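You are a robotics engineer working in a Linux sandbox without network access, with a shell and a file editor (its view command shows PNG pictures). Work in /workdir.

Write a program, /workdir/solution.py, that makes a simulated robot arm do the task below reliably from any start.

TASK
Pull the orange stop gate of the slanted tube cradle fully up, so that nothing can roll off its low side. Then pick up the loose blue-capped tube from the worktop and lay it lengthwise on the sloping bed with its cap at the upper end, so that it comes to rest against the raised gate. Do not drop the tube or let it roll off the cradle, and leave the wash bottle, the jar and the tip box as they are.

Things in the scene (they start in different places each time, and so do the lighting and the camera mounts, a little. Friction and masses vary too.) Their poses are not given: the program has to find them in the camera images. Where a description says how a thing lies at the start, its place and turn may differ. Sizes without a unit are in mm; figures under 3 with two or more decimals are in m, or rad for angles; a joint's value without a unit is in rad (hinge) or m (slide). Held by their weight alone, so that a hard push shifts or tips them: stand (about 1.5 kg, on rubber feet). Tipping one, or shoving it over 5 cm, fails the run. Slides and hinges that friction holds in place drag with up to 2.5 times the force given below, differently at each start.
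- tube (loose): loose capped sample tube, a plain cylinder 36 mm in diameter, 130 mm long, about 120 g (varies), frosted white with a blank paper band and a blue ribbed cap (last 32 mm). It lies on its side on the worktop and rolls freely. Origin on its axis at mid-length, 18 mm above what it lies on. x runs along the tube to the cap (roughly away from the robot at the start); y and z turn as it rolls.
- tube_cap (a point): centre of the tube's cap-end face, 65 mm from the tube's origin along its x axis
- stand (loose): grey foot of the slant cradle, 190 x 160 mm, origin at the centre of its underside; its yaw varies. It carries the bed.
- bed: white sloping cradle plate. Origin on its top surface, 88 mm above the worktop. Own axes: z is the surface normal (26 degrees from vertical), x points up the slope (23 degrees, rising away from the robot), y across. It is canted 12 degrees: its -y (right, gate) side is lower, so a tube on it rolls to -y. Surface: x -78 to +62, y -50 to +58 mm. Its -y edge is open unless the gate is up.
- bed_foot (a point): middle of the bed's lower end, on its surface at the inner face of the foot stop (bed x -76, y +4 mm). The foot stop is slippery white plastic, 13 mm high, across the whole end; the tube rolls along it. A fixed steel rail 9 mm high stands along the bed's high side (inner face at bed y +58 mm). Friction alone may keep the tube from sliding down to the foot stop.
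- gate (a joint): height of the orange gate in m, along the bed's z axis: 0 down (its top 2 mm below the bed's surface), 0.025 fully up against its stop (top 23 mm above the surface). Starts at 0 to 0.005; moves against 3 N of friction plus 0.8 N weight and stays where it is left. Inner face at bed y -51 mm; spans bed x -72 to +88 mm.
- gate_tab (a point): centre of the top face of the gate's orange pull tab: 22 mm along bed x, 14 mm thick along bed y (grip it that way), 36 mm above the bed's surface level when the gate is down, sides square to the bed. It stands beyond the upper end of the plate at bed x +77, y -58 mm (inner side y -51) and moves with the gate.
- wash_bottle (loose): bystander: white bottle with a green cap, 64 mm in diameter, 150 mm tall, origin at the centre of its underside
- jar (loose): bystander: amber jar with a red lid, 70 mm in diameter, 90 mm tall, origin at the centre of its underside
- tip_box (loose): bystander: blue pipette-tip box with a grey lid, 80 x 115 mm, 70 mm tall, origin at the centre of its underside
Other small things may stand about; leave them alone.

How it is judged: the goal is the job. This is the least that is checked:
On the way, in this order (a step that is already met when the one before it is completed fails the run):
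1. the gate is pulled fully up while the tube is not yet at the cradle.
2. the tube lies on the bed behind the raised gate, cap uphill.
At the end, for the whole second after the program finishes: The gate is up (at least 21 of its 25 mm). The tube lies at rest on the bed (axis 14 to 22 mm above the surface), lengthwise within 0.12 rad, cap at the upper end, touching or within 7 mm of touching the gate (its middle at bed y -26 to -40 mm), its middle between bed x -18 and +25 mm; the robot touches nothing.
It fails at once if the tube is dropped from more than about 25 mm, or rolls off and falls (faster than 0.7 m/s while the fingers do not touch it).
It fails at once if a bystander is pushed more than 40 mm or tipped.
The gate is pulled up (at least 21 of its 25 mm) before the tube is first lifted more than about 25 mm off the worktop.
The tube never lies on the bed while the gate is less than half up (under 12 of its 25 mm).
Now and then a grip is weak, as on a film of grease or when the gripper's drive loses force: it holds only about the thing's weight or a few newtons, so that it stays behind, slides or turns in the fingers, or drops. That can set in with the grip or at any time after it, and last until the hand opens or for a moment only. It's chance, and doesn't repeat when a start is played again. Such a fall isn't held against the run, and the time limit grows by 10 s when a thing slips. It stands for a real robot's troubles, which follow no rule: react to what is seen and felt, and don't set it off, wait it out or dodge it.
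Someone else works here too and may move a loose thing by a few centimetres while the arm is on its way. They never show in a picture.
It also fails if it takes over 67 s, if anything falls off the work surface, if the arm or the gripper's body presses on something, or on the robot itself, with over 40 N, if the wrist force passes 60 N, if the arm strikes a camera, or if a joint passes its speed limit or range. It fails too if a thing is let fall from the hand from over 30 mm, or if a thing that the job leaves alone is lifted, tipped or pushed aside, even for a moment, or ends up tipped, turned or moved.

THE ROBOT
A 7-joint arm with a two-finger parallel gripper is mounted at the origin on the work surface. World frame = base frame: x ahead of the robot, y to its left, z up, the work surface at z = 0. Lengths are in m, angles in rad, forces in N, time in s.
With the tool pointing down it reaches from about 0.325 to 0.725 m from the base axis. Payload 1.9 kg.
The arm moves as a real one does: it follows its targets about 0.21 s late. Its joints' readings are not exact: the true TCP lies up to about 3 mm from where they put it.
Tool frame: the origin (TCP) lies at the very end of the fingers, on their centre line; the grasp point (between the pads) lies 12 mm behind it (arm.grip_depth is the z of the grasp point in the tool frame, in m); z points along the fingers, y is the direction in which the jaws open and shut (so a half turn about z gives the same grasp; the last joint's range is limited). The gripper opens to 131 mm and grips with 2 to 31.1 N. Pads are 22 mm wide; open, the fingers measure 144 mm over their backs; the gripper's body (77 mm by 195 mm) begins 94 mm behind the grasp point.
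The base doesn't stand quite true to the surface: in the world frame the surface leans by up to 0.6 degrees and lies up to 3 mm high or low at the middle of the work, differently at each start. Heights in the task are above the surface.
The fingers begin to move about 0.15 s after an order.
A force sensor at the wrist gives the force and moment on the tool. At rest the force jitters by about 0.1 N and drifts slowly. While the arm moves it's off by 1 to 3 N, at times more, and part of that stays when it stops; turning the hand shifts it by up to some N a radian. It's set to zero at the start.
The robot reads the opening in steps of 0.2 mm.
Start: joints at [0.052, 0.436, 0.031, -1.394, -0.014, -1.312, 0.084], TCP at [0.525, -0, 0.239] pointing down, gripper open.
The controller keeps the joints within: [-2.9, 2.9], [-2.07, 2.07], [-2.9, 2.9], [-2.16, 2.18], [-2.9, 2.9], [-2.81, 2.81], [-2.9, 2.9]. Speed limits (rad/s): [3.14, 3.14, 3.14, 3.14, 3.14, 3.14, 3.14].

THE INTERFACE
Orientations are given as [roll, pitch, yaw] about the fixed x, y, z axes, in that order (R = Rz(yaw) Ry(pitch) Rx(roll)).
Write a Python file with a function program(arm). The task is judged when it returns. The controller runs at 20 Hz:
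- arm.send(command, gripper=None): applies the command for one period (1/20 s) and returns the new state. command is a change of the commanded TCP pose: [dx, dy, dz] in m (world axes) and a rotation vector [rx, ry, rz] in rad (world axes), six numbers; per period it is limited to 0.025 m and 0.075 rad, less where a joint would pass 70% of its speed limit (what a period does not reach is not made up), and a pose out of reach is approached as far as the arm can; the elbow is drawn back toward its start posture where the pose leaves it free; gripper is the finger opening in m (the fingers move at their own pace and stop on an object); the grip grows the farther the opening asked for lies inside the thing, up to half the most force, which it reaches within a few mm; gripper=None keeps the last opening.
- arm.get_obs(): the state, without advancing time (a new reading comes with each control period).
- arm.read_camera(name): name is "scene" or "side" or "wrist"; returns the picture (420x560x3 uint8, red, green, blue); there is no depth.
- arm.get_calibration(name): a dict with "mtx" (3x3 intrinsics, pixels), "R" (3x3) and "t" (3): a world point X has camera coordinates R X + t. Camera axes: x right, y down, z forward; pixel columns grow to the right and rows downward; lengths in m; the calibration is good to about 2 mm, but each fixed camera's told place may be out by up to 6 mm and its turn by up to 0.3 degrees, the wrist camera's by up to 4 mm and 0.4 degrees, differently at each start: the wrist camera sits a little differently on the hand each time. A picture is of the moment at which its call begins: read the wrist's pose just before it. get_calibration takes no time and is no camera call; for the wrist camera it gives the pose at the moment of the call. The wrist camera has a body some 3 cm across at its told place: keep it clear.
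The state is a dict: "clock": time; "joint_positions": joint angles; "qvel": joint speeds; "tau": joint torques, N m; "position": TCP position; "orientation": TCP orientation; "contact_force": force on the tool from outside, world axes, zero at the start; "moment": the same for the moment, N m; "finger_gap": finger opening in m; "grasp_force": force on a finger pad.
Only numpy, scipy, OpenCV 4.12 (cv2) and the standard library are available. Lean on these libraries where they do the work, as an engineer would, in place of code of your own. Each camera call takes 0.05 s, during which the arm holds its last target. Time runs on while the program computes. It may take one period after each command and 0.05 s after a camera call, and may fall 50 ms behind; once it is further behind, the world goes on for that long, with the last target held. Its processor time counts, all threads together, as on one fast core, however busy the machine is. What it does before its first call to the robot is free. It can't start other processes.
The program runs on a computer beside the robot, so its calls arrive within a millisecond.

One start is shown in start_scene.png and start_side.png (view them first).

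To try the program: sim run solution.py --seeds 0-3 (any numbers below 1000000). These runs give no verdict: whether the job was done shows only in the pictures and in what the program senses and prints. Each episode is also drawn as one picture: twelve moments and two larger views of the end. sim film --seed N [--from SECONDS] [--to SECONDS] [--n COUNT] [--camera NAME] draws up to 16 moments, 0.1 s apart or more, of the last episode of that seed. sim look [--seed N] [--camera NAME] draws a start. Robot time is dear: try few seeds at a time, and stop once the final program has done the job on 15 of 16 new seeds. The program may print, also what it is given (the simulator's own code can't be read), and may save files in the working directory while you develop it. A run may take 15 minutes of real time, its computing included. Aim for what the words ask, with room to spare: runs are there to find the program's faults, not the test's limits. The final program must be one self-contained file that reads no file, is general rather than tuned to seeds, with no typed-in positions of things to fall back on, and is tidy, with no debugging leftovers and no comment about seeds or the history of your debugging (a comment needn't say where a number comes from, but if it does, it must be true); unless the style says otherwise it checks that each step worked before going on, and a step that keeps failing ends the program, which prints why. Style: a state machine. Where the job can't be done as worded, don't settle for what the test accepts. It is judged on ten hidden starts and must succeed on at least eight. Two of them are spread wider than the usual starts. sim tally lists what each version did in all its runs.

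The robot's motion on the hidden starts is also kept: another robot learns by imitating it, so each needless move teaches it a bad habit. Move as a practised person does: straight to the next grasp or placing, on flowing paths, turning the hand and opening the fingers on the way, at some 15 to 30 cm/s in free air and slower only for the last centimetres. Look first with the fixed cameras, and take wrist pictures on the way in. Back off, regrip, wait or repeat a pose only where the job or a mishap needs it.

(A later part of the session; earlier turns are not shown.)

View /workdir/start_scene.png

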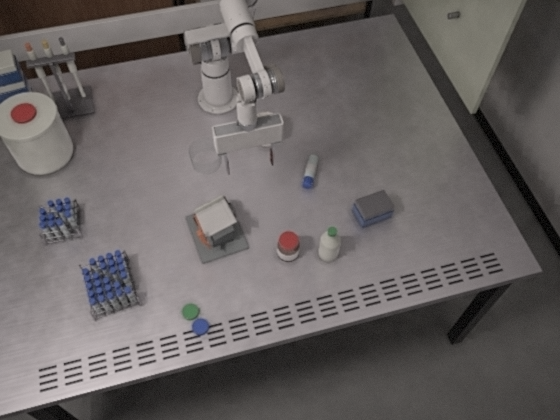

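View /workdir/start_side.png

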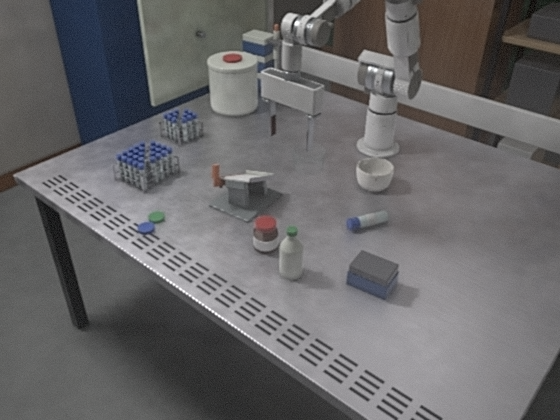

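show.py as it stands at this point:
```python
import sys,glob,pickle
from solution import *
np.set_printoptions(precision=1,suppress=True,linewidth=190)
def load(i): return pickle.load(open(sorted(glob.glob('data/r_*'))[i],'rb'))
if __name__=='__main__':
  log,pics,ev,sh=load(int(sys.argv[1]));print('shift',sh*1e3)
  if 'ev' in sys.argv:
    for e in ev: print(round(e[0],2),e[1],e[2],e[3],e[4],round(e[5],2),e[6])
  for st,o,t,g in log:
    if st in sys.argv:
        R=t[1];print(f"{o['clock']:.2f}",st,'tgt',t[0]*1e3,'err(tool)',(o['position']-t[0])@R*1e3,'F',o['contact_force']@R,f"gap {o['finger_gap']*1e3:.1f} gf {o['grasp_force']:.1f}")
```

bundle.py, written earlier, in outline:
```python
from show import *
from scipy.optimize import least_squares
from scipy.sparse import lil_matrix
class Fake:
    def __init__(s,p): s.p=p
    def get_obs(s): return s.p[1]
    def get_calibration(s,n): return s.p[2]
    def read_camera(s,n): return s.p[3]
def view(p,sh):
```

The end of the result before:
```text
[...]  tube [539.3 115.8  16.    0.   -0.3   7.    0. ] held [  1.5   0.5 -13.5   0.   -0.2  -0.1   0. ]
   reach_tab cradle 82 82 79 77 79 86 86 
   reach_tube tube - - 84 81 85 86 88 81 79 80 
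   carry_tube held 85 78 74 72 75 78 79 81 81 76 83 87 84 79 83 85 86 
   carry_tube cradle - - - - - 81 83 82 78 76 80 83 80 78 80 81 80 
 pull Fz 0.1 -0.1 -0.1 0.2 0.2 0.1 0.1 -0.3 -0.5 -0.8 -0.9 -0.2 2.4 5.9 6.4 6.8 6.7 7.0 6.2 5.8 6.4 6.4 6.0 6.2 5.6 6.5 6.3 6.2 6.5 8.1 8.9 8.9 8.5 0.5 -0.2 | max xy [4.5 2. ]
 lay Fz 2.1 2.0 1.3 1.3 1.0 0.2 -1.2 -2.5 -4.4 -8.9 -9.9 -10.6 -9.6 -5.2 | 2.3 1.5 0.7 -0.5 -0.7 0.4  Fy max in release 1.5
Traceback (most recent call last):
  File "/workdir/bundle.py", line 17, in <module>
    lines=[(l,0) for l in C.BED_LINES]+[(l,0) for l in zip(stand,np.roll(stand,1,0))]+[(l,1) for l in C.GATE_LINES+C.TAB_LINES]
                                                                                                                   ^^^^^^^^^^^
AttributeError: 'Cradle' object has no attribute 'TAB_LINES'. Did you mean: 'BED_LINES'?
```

```bash
cd /workdir; python3 - <<'E'
from show import *
for r,rng in((-3,(0.3,2.4)),(-3,(4.9,8))):
  log,pics,ev,sh=load(r);pt=None
  for st,o,t,g in log:
    if pt is not None and rng[0]<o['clock']<rng[1]:
        print(f"{o['clock']:.2f} step {norm(t[0]-pt[0])*1e3:4.1f} {norm(turn_between(pt[1],t[1])):.3f}",np.array2string(o['qvel'],precision=2),np.array2string(o['joint_positions'],precision=2),(o['position']-t[0])*1e3,turn_between(t[1],rpy(o['orientation']))/DEG)
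    pt=t
E
```

```bash
cd /workdir; cat > tubecal.py <<'E'
from bundle import *
# ground truth: the tube at rest on the bed lies at y=-33, z=18, parallel to the bed
M=[]
for r in range(-11,0):
    log,pics,ev,sh=load(r);good=[e for e in ev if e[2]=='cradle' and e[3]]
    ref=good[-1][4]/U;ref[6]=.025;p=pics[-1];v=view(p,sh)
    v2=view(p,sh);v2.ignore(CRADLE.place(ref,flagged(corners(TUBE.BOUNDS)+[-.01,-.033,.018])))
    q,_,f=refine(CRADLE,v2,ref,spread([1.5,1.5,1],[.3,.3,.3],.01),((2,1.5),(1,1)));bed=CRADLE.axes(q)
    t=tube_pose(q[:3]+bed@[-.0105,-.033,.018],bed[:,0])
    t2,_,f2=refine(TUBE,v,t,FALLEN_DOUBT);print(r,CRADLE.local(q,t2[:3])*1e3,(t2-t)[4:6]/DEG,round(f2,2),end=' ')
    pts,px,n=TUBE.edges_in(v,t2);off=np.arange(-4,5.);c=v.edge_profiles(px,n,off);m=np.zeros(len(px))
    for _ in range(6): w=c*np.exp(-.5*(off-m[:,None])**2);m=w@off/(w.sum(1)+1e-9)
    ok=v.sees(px)&(w.sum(1)>.003);u=px+m[:,None]*n
    # measured edge -> mm in the true tube frame
    mm=[]
    P=lambda a:v.project(TUBE.place(t,a))
    pts0,px0,n0=TUBE.edges_in(v,t);k=len(TUBE.STATIONS)*2;d=((u-px0)*n0).sum(1)
    rad=pts0*[0,1,1,0]/.01775;dirs=np.where((np.arange(len(d))<k)[:,None],rad,[1,0,0,0]);gain=((P(pts0+dirs*MM)-px0)*n0).sum(1);e=d/gain
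    i=np.arange(len(d));x=pts0[:,0]*1e3;side=i<k//2
    G={'bodyL':(i<k)&side&(x<32),'bodyR':(i<k)&~side&(x<32),'capL':(i<k)&side&(x>32),'capR':(i<k)&~side&(x>32),'top':(i>=k)&(i<k+27)&(x>60),'rim':(i>=k)&(abs(x-32)<2),'end':(i>=k)&(x<-60),'far':i>=k+27}
    row=[np.median(e[g&ok]) if (g&ok).any() else np.nan for g in G.values()];print(np.array(row));M.append(row)
M=np.array(M);M[:,4:]-=M[:,5:6];print(list(G),np.round(np.nanmedian(M,0),2).tolist(),np.round(np.nanstd(M,0),2).tolist())
E
python3 tubecal.py
```

```text
0.40 step  2.7 0.000 [-0.    0.    0.   -0.   -0.   -0.   -0.01] [ 0.05  0.44  0.03 -1.39 -0.01 -1.31  0.08] [ 0.2  4.9 -0.2] [0.1 0.  0. ]
0.45 step  4.5 0.001 [-0.02  0.    0.    0.    0.    0.01 -0.04] [ 0.05  0.44  0.03 -1.39 -0.01 -1.31  0.08] [0.4 9.3 0.4] [0.1 0.1 0.1]
0.50 step 10.0 0.006 [-0.06 -0.   -0.01 -0.    0.    0.04 -0.1 ] [ 0.05  0.44  0.03 -1.39 -0.01 -1.31  0.08] [ 1.2 18.3  1.6] [-0.   0.4  0.1]
0.60 step 14.0 0.016 [-0.16 -0.02 -0.06 -0.06  0.01  0.07 -0.19] [ 0.04  0.43  0.03 -1.4  -0.01 -1.31  0.06] [ 1.7 24.7  2.9] [-0.5  0.9 -0.2]
0.65 step 11.6 0.018 [-0.2  -0.04 -0.04 -0.12  0.09  0.17 -0.31] [ 0.03  0.43  0.03 -1.4  -0.01 -1.3   0.05] [ 2.  31.3  3.6] [-0.9  1.7 -0.4]
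0.70 step 13.3 0.026 [-0.29 -0.07 -0.05 -0.18  0.13  0.25 -0.44] [ 0.02  0.43  0.02 -1.41 -0.   -1.29  0.03] [ 2.4 38.8  4.3] [-1.3  2.6 -0.6]
0.75 step 20.4 0.049 [-0.4  -0.12 -0.07 -0.25  0.19  0.36 -0.62] [ 0.    0.43  0.02 -1.42  0.   -1.27  0.01] [ 3.1 51.   5.7] [-2.2  4.5 -1.1]
0.85 step 20.4 0.056 [-0.55 -0.17 -0.12 -0.32  0.25  0.45 -0.81] [-0.05  0.41  0.01 -1.45  0.03 -1.23 -0.07] [ 2.8 48.3  5.6] [-2.7  5.4 -1.7]
0.90 step 13.6 0.040 [-0.6  -0.19 -0.03 -0.36  0.45  0.56 -1.01] [-0.08  0.4   0.01 -1.47  0.05 -1.2  -0.11] [ 3.1 50.4  6.2] [-3.1  6.2 -1.9]
0.95 step 13.6 0.040 [-0.72 -0.19 -0.02 -0.39  0.54  0.58 -1.17] [-0.11  0.39  0.01 -1.49  0.07 -1.18 -0.17] [ 3.5 53.7  6.6] [-3.2  6.7 -2. ]
1.00 step 20.4 0.060 [-0.84 -0.17 -0.03 -0.38  0.61  0.59 -1.34] [-0.15  0.38  0.01 -1.51  0.1  -1.15 -0.23] [ 3.1 60.8  9.2] [-3.9  7.9 -2.6]
1.10 step 20.4 0.055 [-0.86 -0.08 -0.02 -0.29  0.6   0.45 -1.32] [-0.24  0.37  0.   -1.54  0.17 -1.09 -0.37] [ 0.6 51.4 11.2] [-3.5  7.3 -2.7]
1.15 step 13.6 0.032 [-0.84 -0.04  0.1  -0.23  0.75  0.41 -1.4 ] [-0.28  0.37  0.01 -1.55  0.2  -1.07 -0.44] [-1.  51.8 14.8] [-3.6  7.2 -2.7]
1.20 step 13.2 0.027 [-0.9   0.05  0.13 -0.18  0.76  0.38 -1.43] [-0.33  0.37  0.01 -1.56  0.24 -1.05 -0.51] [-1.7 52.7 19.6] [-3.3  6.8 -2.5]
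1.25 step 16.9 0.026 [-0.93  0.13  0.12 -0.13  0.71  0.34 -1.42] [-0.37  0.37  0.02 -1.57  0.28 -1.03 -0.58] [-4.8 51.6 28.3] [-3.2  6.4 -2.4]
1.35 step 15.4 0.014 [-0.73  0.28  0.14 -0.09  0.54  0.28 -1.1 ] [-0.46  0.39  0.03 -1.58  0.34 -1.   -0.71] [-8.1 32.  30.3] [-2.3  4.4 -1.9]
1.40 step  9.3 0.003 [-0.58  0.26  0.16 -0.05  0.49  0.3  -0.93] [-0.49  0.41  0.04 -1.59  0.37 -0.99 -0.76] [-10.5  23.7  32.3] [-1.8  3.6 -1.5]
1.45 step  8.0 0.000 [-0.45  0.31  0.16 -0.04  0.39  0.33 -0.74] [-0.52  0.42  0.05 -1.59  0.39 -0.97 -0.8 ] [-10.6  15.9  33.1] [-1.5  2.7 -1.2]
1.50 step 10.0 0.000 [-0.32  0.32  0.13 -0.07  0.28  0.33 -0.56] [-0.54  0.44  0.05 -1.59  0.41 -0.95 -0.83] [-11.8   8.6  34.1] [-1.2  2.1 -1. ]
1.60 step  8.0 0.000 [-0.11  0.25  0.1  -0.07  0.16  0.28 -0.28] [-0.56  0.47  0.07 -1.6   0.43 -0.92 -0.87] [-9.9  2.3 25.2] [-0.7  1.4 -0.7]
1.65 step  4.4 0.000 [-0.06  0.2   0.09 -0.06  0.12  0.28 -0.2 ] [-0.56  0.48  0.07 -1.6   0.43 -0.91 -0.89] [-9.   1.  22.9] [-0.6  1.1 -0.6]
1.70 step  3.8 0.000 [-0.02  0.19  0.08 -0.05  0.09  0.26 -0.14] [-0.56  0.49  0.08 -1.6   0.44 -0.89 -0.9 ] [-7.7  0.4 20.8] [-0.6  0.9 -0.5]
1.75 step  4.8 0.000 [ 0.    0.18  0.08 -0.06  0.06  0.23 -0.09] [-0.56  0.5   0.08 -1.61  0.44 -0.88 -0.9 ] [-7.   0.4 19.6] [-0.5  0.8 -0.4]
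1.85 step  3.8 0.001 [ 0.01  0.13  0.05 -0.04  0.03  0.17 -0.05] [-0.56  0.51  0.09 -1.61  0.45 -0.86 -0.91] [-4.8  1.7 13.6] [-0.4  0.7 -0.3]
1.90 step  2.1 0.000 [ 0.01  0.1   0.04 -0.03  0.02  0.15 -0.03] [-0.56  0.52  0.09 -1.61  0.45 -0.85 -0.91] [-4.3  1.7 12. ] [-0.4  0.7 -0.3]
1.95 step  1.8 0.000 [ 0.01  0.09  0.05 -0.02  0.02  0.13 -0.02] [-0.56  0.52  0.09 -1.62  0.45 -0.85 -0.91] [-3.6  1.9 10.7] [-0.4  0.7 -0.3]
2.00 step  2.2 0.000 [ 0.01  0.09  0.04 -0.03  0.02  0.11 -0.02] [-0.56  0.53  0.09 -1.62  0.45 -0.84 -0.91] [-3.2  2.1 10. ] [-0.4  0.7 -0.3]
2.10 step  0.8 0.000 [ 0.01  0.06  0.03 -0.02  0.01  0.08 -0.01] [-0.56  0.53  0.1  -1.62  0.45 -0.83 -0.91] [-1.9  3.3  6.1] [-0.4  0.7 -0.3]
2.15 step  0.1 0.001 [ 0.    0.05  0.03 -0.01  0.01  0.06 -0.01] [-0.56  0.54  0.1  -1.62  0.45 -0.83 -0.91] [-1.3  3.8  4.3] [-0.4  0.7 -0.3]
2.20 step  0.0 0.000 [-0.    0.03  0.03 -0.01 -0.    0.05 -0.01] [-0.56  0.54  0.1  -1.62  0.45 -0.82 -0.91] [-0.9  4.1  3.2] [-0.4  0.7 -0.3]
2.25 step  0.0 0.000 [ 0.    0.02  0.02 -0.01 -0.    0.03 -0.  ] [-0.56  0.54  0.1  -1.62  0.45 -0.82 -0.91] [-0.5  4.5  2.3] [-0.4  0.7 -0.2]
2.30 step  0.0 0.000 [-0.    0.01  0.03 -0.01  0.    0.02 -0.  ] [-0.56  0.54  0.1  -1.62  0.45 -0.82 -0.91] [-0.1  4.9  1.8] [-0.3  0.7 -0.2]
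2.35 step  0.0 0.000 [-0.01  0.01  0.02 -0.01  0.    0.02  0.  ] [-0.56  0.54  0.1  -1.62  0.45 -0.82 -0.91] [0.1 5.3 1.5] [-0.3  0.6 -0.2]
4.95 step  1.3 0.000 [-0.01 -0.01 -0.   -0.05 -0.   -0.01 -0.  ] [-0.62  0.5   0.13 -1.62  0.45 -0.86 -0.93] [ 3.4 -0.8  2.8] [-0.1 -0.5 -0.1]
5.00 step  3.0 0.000 [-0.   -0.01  0.   -0.01 -0.01  0.   -0.  ] [-0.62  0.5   0.13 -1.62  0.45 -0.86 -0.93] [ 3.9 -0.2 -0.1] [-0.2 -0.4 -0.1]
5.05 step  4.7 0.000 [-0.01  0.    0.   -0.01 -0.01 -0.05  0.  ] [-0.62  0.5   0.13 -1.62  0.45 -0.86 -0.93] [ 5.1  1.  -4.5] [-0.1 -0.4 -0.1]
5.10 step 10.4 0.000 [-0.03 -0.03  0.   -0.01 -0.02 -0.1   0.  ] [-0.62  0.5   0.13 -1.62  0.45 -0.86 -0.93] [  7.6   3.9 -14. ] [-0.  -0.2 -0. ]
5.20 step 13.6 0.001 [-0.05 -0.13 -0.02  0.04 -0.03 -0.17  0.02] [-0.62  0.49  0.13 -1.62  0.44 -0.88 -0.93] [  8.8   6.1 -21.6] [ 0.1 -0.   0.1]
5.25 step  8.0 0.002 [-0.06 -0.15 -0.03  0.06 -0.03 -0.24  0.04] [-0.62  0.48  0.13 -1.62  0.44 -0.89 -0.93] [ 10.    3.9 -24.7] [ 0.1 -0.1  0.2]
5.30 step  7.4 0.003 [-0.06 -0.21 -0.05  0.05 -0.05 -0.27  0.07] [-0.63  0.47  0.13 -1.61  0.44 -0.9  -0.92] [  9.6  -0.6 -25.6] [ 0.1 -0.1  0.3]
5.35 step 12.8 0.007 [-0.02 -0.25 -0.07  0.04 -0.05 -0.23  0.13] [-0.63  0.46  0.12 -1.61  0.44 -0.92 -0.92] [  9.4 -12.  -26.7] [ 0.1 -0.3  0.5]
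5.45 step 16.7 0.014 [ 0.13 -0.29 -0.05 -0.04 -0.03 -0.13  0.24] [-0.62  0.43  0.12 -1.61  0.43 -0.94 -0.9 ] [  6.2 -25.4 -18. ] [ 0.1 -0.6  0.9]
5.50 step 13.2 0.015 [ 0.23 -0.28 -0.08 -0.15 -0.08 -0.04  0.38] [-0.62  0.42  0.12 -1.62  0.43 -0.94 -0.88] [  5.  -34.8 -14.5] [ 0.2 -0.9  1.4]
5.55 step 13.5 0.018 [ 0.37 -0.32 -0.09 -0.22 -0.11  0.    0.52] [-0.6   0.4   0.11 -1.63  0.43 -0.94 -0.86] [  2.4 -41.8 -11.6] [ 0.4 -1.1  1.9]
5.60 step 20.3 0.032 [ 0.51 -0.34 -0.1  -0.26 -0.15  0.14  0.71] [-0.58  0.39  0.11 -1.64  0.42 -0.94 -0.83] [  0.1 -52.7  -8. ] [ 0.7 -1.5  3. ]
5.70 step 20.0 0.036 [ 0.65 -0.3  -0.07 -0.27 -0.19  0.21  0.88] [-0.52  0.35  0.1  -1.67  0.4  -0.92 -0.75] [ -1.  -48.2  -1. ] [ 0.8 -1.8  3.7]
5.75 step 13.3 0.026 [ 0.7  -0.24 -0.15 -0.28 -0.33  0.3   1.06] [-0.48  0.34  0.09 -1.68  0.39 -0.9  -0.7 ] [ -1.6 -50.1   1.7] [ 1.  -2.1  4.1]
5.80 step 13.3 0.028 [ 0.8  -0.21 -0.15 -0.28 -0.38  0.29  1.2 ] [-0.45  0.33  0.08 -1.7   0.37 -0.89 -0.64] [ -3.1 -52.3   3.3] [ 1.  -2.2  4.4]
5.85 step 20.1 0.045 [ 0.88 -0.18 -0.13 -0.24 -0.43  0.29  1.35] [-0.4   0.32  0.08 -1.71  0.35 -0.87 -0.58] [ -4.5 -58.9   5.7] [ 1.2 -2.7  5.6]
5.95 step 20.4 0.049 [ 0.83 -0.09 -0.11 -0.15 -0.43  0.22  1.32] [-0.31  0.31  0.06 -1.73  0.3  -0.85 -0.44] [ -4.5 -51.    7.6] [ 1.3 -2.8  5.9]
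6.00 step 13.6 0.034 [ 0.81 -0.03 -0.17 -0.11 -0.53  0.2   1.43] [-0.27  0.3   0.06 -1.74  0.28 -0.84 -0.37] [ -5.3 -53.1   8.9] [ 1.3 -3.   6.4]
6.05 step 13.6 0.035 [ 0.87  0.02 -0.17 -0.06 -0.56  0.15  1.52] [-0.23  0.3   0.05 -1.74  0.25 -0.83 -0.3 ] [ -6.3 -56.4   9.8] [ 1.3 -3.2  6.7]
6.10 step 20.3 0.053 [ 0.92  0.05 -0.16 -0.   -0.57  0.08  1.63] [-0.19  0.31  0.04 -1.74  0.22 -0.82 -0.22] [ -7.8 -63.9  12. ] [ 1.5 -3.9  7.9]
6.20 step 20.8 0.054 [ 0.83  0.14 -0.11  0.06 -0.47 -0.    1.47] [-0.1   0.32  0.03 -1.74  0.17 -0.82 -0.06] [ -7.6 -57.1  12.4] [ 1.5 -3.7  7.8]
6.25 step 13.9 0.036 [ 0.78  0.17 -0.17  0.14 -0.52 -0.06  1.52] [-0.06  0.32  0.02 -1.73  0.14 -0.82  0.01] [ -8.1 -59.5  13.4] [ 1.4 -4.   8.1]
6.30 step 13.8 0.036 [ 0.8   0.23 -0.15  0.2  -0.48 -0.12  1.53] [-0.02  0.33  0.01 -1.72  0.12 -0.82  0.09] [ -8.3 -62.5  14.7] [ 1.3 -4.2  8.2]
6.35 step 20.5 0.053 [ 0.82  0.28 -0.12  0.26 -0.44 -0.19  1.57] [ 0.02  0.35  0.   -1.71  0.09 -0.83  0.17] [ -9.2 -69.6  17.1] [ 1.4 -4.8  9.2]
6.45 step 20.5 0.052 [ 0.71  0.34 -0.06  0.32 -0.31 -0.24  1.37] [ 0.1   0.38 -0.01 -1.68  0.05 -0.86  0.32] [ -7.6 -61.5  16.5] [ 1.3 -4.4  8.5]
6.50 step 13.7 0.034 [ 0.65  0.35 -0.1   0.38 -0.31 -0.32  1.37] [ 0.14  0.4  -0.01 -1.66  0.04 -0.87  0.39] [ -8.3 -62.1  17.3] [ 1.2 -4.4  8.5]
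6.55 step 13.7 0.033 [ 0.62  0.4  -0.07  0.44 -0.26 -0.33  1.33] [ 0.17  0.41 -0.02 -1.64  0.02 -0.89  0.46] [ -7.9 -63.5  18.7] [ 1.1 -4.4  8.4]
6.60 step 20.4 0.046 [ 0.6   0.43 -0.03  0.47 -0.19 -0.38  1.29] [ 0.2   0.44 -0.02 -1.62  0.01 -0.9   0.52] [ -8.5 -69.5  21.8] [ 1.  -4.8  8.9]
6.70 step 20.4 0.041 [ 0.49  0.44  0.02  0.46 -0.09 -0.34  1.07] [ 0.25  0.48 -0.02 -1.57 -0.   -0.94  0.64] [ -7.  -60.2  20.9] [ 0.9 -4.2  7.7]
6.75 step 13.6 0.025 [ 0.42  0.43 -0.01  0.49 -0.1  -0.38  1.03] [ 0.28  0.5  -0.02 -1.55 -0.01 -0.96  0.69] [ -7.8 -60.8  22.1] [ 0.7 -4.   7.4]
6.80 step 13.6 0.024 [ 0.39  0.46  0.02  0.53 -0.07 -0.33  0.98] [ 0.3   0.53 -0.02 -1.52 -0.01 -0.98  0.74] [ -7.1 -61.9  24.3] [ 0.6 -4.   6.9]
6.85 step 20.4 0.032 [ 0.38  0.48  0.06  0.52 -0.03 -0.34  0.94] [ 0.32  0.55 -0.02 -1.5  -0.01 -0.99  0.79] [ -7.5 -67.1  29.5] [ 0.4 -4.1  7. ]
6.95 step 20.3 0.027 [ 0.3   0.47  0.1   0.45  0.01 -0.24  0.76] [ 0.35  0.6  -0.01 -1.44 -0.02 -1.02  0.88] [ -6.3 -56.7  29.1] [ 0.4 -3.4  5.9]
7.00 step 13.5 0.015 [ 0.27  0.44  0.06  0.46 -0.02 -0.23  0.72] [ 0.37  0.62 -0.   -1.42 -0.02 -1.04  0.92] [ -7.  -55.6  31.7] [ 0.4 -3.1  5.5]
7.05 step 13.6 0.012 [ 0.24  0.47  0.08  0.46 -0.02 -0.14  0.67] [ 0.38  0.64 -0.   -1.4  -0.02 -1.04  0.95] [ -5.9 -54.2  35.6] [ 0.3 -2.9  4.9]
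7.10 step 19.9 0.012 [ 0.24  0.49  0.09  0.4   0.   -0.09  0.62] [ 0.39  0.67  0.   -1.38 -0.02 -1.05  0.98] [ -5.6 -54.2  44.7] [ 0.3 -2.8  4.6]
7.20 step 16.3 0.007 [0.19 0.46 0.09 0.25 0.01 0.02 0.45] [ 0.41  0.72  0.01 -1.34 -0.02 -1.05  1.04] [ -4.5 -38.4  40.9] [ 0.4 -1.9  3.5]
7.25 step  9.0 0.002 [ 0.15  0.4   0.06  0.2  -0.02  0.13  0.37] [ 0.42  0.74  0.02 -1.33 -0.02 -1.05  1.06] [ -4.9 -31.9  40.1] [ 0.4 -1.4  3.1]
7.30 step  7.7 0.001 [ 0.12  0.37  0.04  0.13 -0.02  0.2   0.3 ] [ 0.43  0.76  0.02 -1.32 -0.02 -1.04  1.07] [ -3.6 -26.   38.7] [ 0.4 -1.3  2.7]
7.35 step  9.9 0.001 [ 0.09  0.35  0.03  0.05 -0.01  0.23  0.23] [ 0.43  0.78  0.02 -1.32 -0.02 -1.03  1.09] [ -3.  -21.2  39. ] [ 0.4 -1.1  2.4]
7.45 step  7.8 0.001 [ 0.04  0.26  0.02 -0.01 -0.02  0.23  0.12] [ 0.44  0.81  0.03 -1.32 -0.02 -1.    1.1 ] [ -2.9 -15.3  28.4] [ 0.4 -0.8  1.9]
7.50 step  4.3 0.001 [ 0.02  0.19  0.01 -0.02 -0.03  0.24  0.08] [ 0.44  0.82  0.03 -1.32 -0.02 -0.99  1.11] [ -2.2 -13.8  25.7] [ 0.4 -0.8  1.8]
7.55 step  3.7 0.000 [ 0.    0.17  0.   -0.04 -0.02  0.22  0.06] [ 0.44  0.83  0.03 -1.32 -0.02 -0.98  1.11] [ -1.2 -13.1  23.7] [ 0.3 -0.9  1.7]
7.60 step  4.7 0.000 [-0.01  0.16  0.01 -0.06 -0.02  0.2   0.04] [ 0.44  0.83  0.03 -1.32 -0.02 -0.97  1.12] [ -0.8 -12.9  22.7] [ 0.3 -1.   1.6]
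7.70 step  3.4 0.000 [ 0.    0.12  0.02 -0.05 -0.01  0.15  0.02] [ 0.44  0.85  0.03 -1.33 -0.03 -0.95  1.12] [ -1.3 -12.6  15.8] [ 0.3 -0.9  1.5]
7.75 step  1.9 0.000 [ 0.    0.09  0.01 -0.03 -0.01  0.13  0.02] [ 0.44  0.85  0.03 -1.33 -0.03 -0.95  1.12] [ -1.5 -12.2  13.9] [ 0.3 -0.8  1.5]
7.80 step  1.6 0.000 [-0.    0.08  0.01 -0.03 -0.02  0.12  0.02] [ 0.44  0.86  0.03 -1.33 -0.03 -0.94  1.12] [ -1.3 -11.9  12.5] [ 0.3 -0.9  1.5]
7.85 step  2.1 0.000 [-0.01  0.07  0.01 -0.03 -0.02  0.1   0.01] [ 0.44  0.86  0.03 -1.33 -0.03 -0.93  1.12] [ -1.3 -11.8  11.9] [ 0.3 -0.9  1.5]
7.95 step  0.5 0.001 [-0.01  0.06  0.01 -0.02 -0.01  0.07  0.01] [ 0.44  0.87  0.03 -1.33 -0.03 -0.92  1.12] [ -1.5 -11.8   7.6] [ 0.3 -0.9  1.4]
```

```text
-11 [-10.6 -34.1  15.7] [-0.6 -0.1] 0.86 [-0.9  0.5 -0.9  0.9  0.1  0.4  2.1 -0.1]
-10 [-11.1 -34.4  14.8] [-0.2 -0.3] 0.85 [-0.8  0.  -1.2  0.9  0.1  0.5  2.  -0.3]
-9 [-10.7 -34.2  15.8] [-0.7 -0.1] 0.88 [-1.   0.7 -1.   0.8 -0.   0.   2.4 -0.5]
-8 [-11. -34.  16.] [-0.   0.2] 0.8 [-1.   0.7 -0.1  1.3  0.1  0.4  1.6 -0.7]
-7 [-11.1 -33.8  15.1] [-0.4  0.1] 0.87 [-0.5  0.2 -0.6 -0.2 -0.2  0.1  1.7 -0.6]
-6 [-11.2 -34.   14.4] [ 0.1 -0. ] 0.87 [-0.6  0.2 -0.6  0.7 -0.   0.2  2.  -1.3]
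-5 [-10.9 -33.6  15.8] [-0.1  0. ] 0.89 [-0.5  0.1 -0.3  0.2  0.   0.3  1.4 -0.8]
-4 [-10.9 -34.   14.3] [ 0.2 -0.1] 0.88 [-0.7  0.  -0.8  0.8  0.2  0.5  2.5 -0.8]
-3 [-11.1 -34.3  15.2] [-0.1 -0.6] 0.86 [-0.4  0.3 -1.2  0.9  0.   0.4  1.9 -0.6]
-2 [-10.5 -33.9  16.2] [ 0.1 -0. ] 0.88 [-0.5  0.5 -0.6  0.7  0.3  0.6  1.8 -0.3]
-1 [-10.7 -33.6  16.2] [-0.4 -0.1] 0.92 [-0.5 -0.3 -0.6  0.5 -0.1  0.   1.1 -2. ]
['bodyL', 'bodyR', 'capL', 'capR', 'top', 'rim', 'end', 'far'] [-0.58, 0.23, -0.63, 0.79, -0.28, 0.0, 1.58, -0.95] [0.21, 0.29, 0.32, 0.39, 0.08, 0.0, 0.39, 0.41]
```

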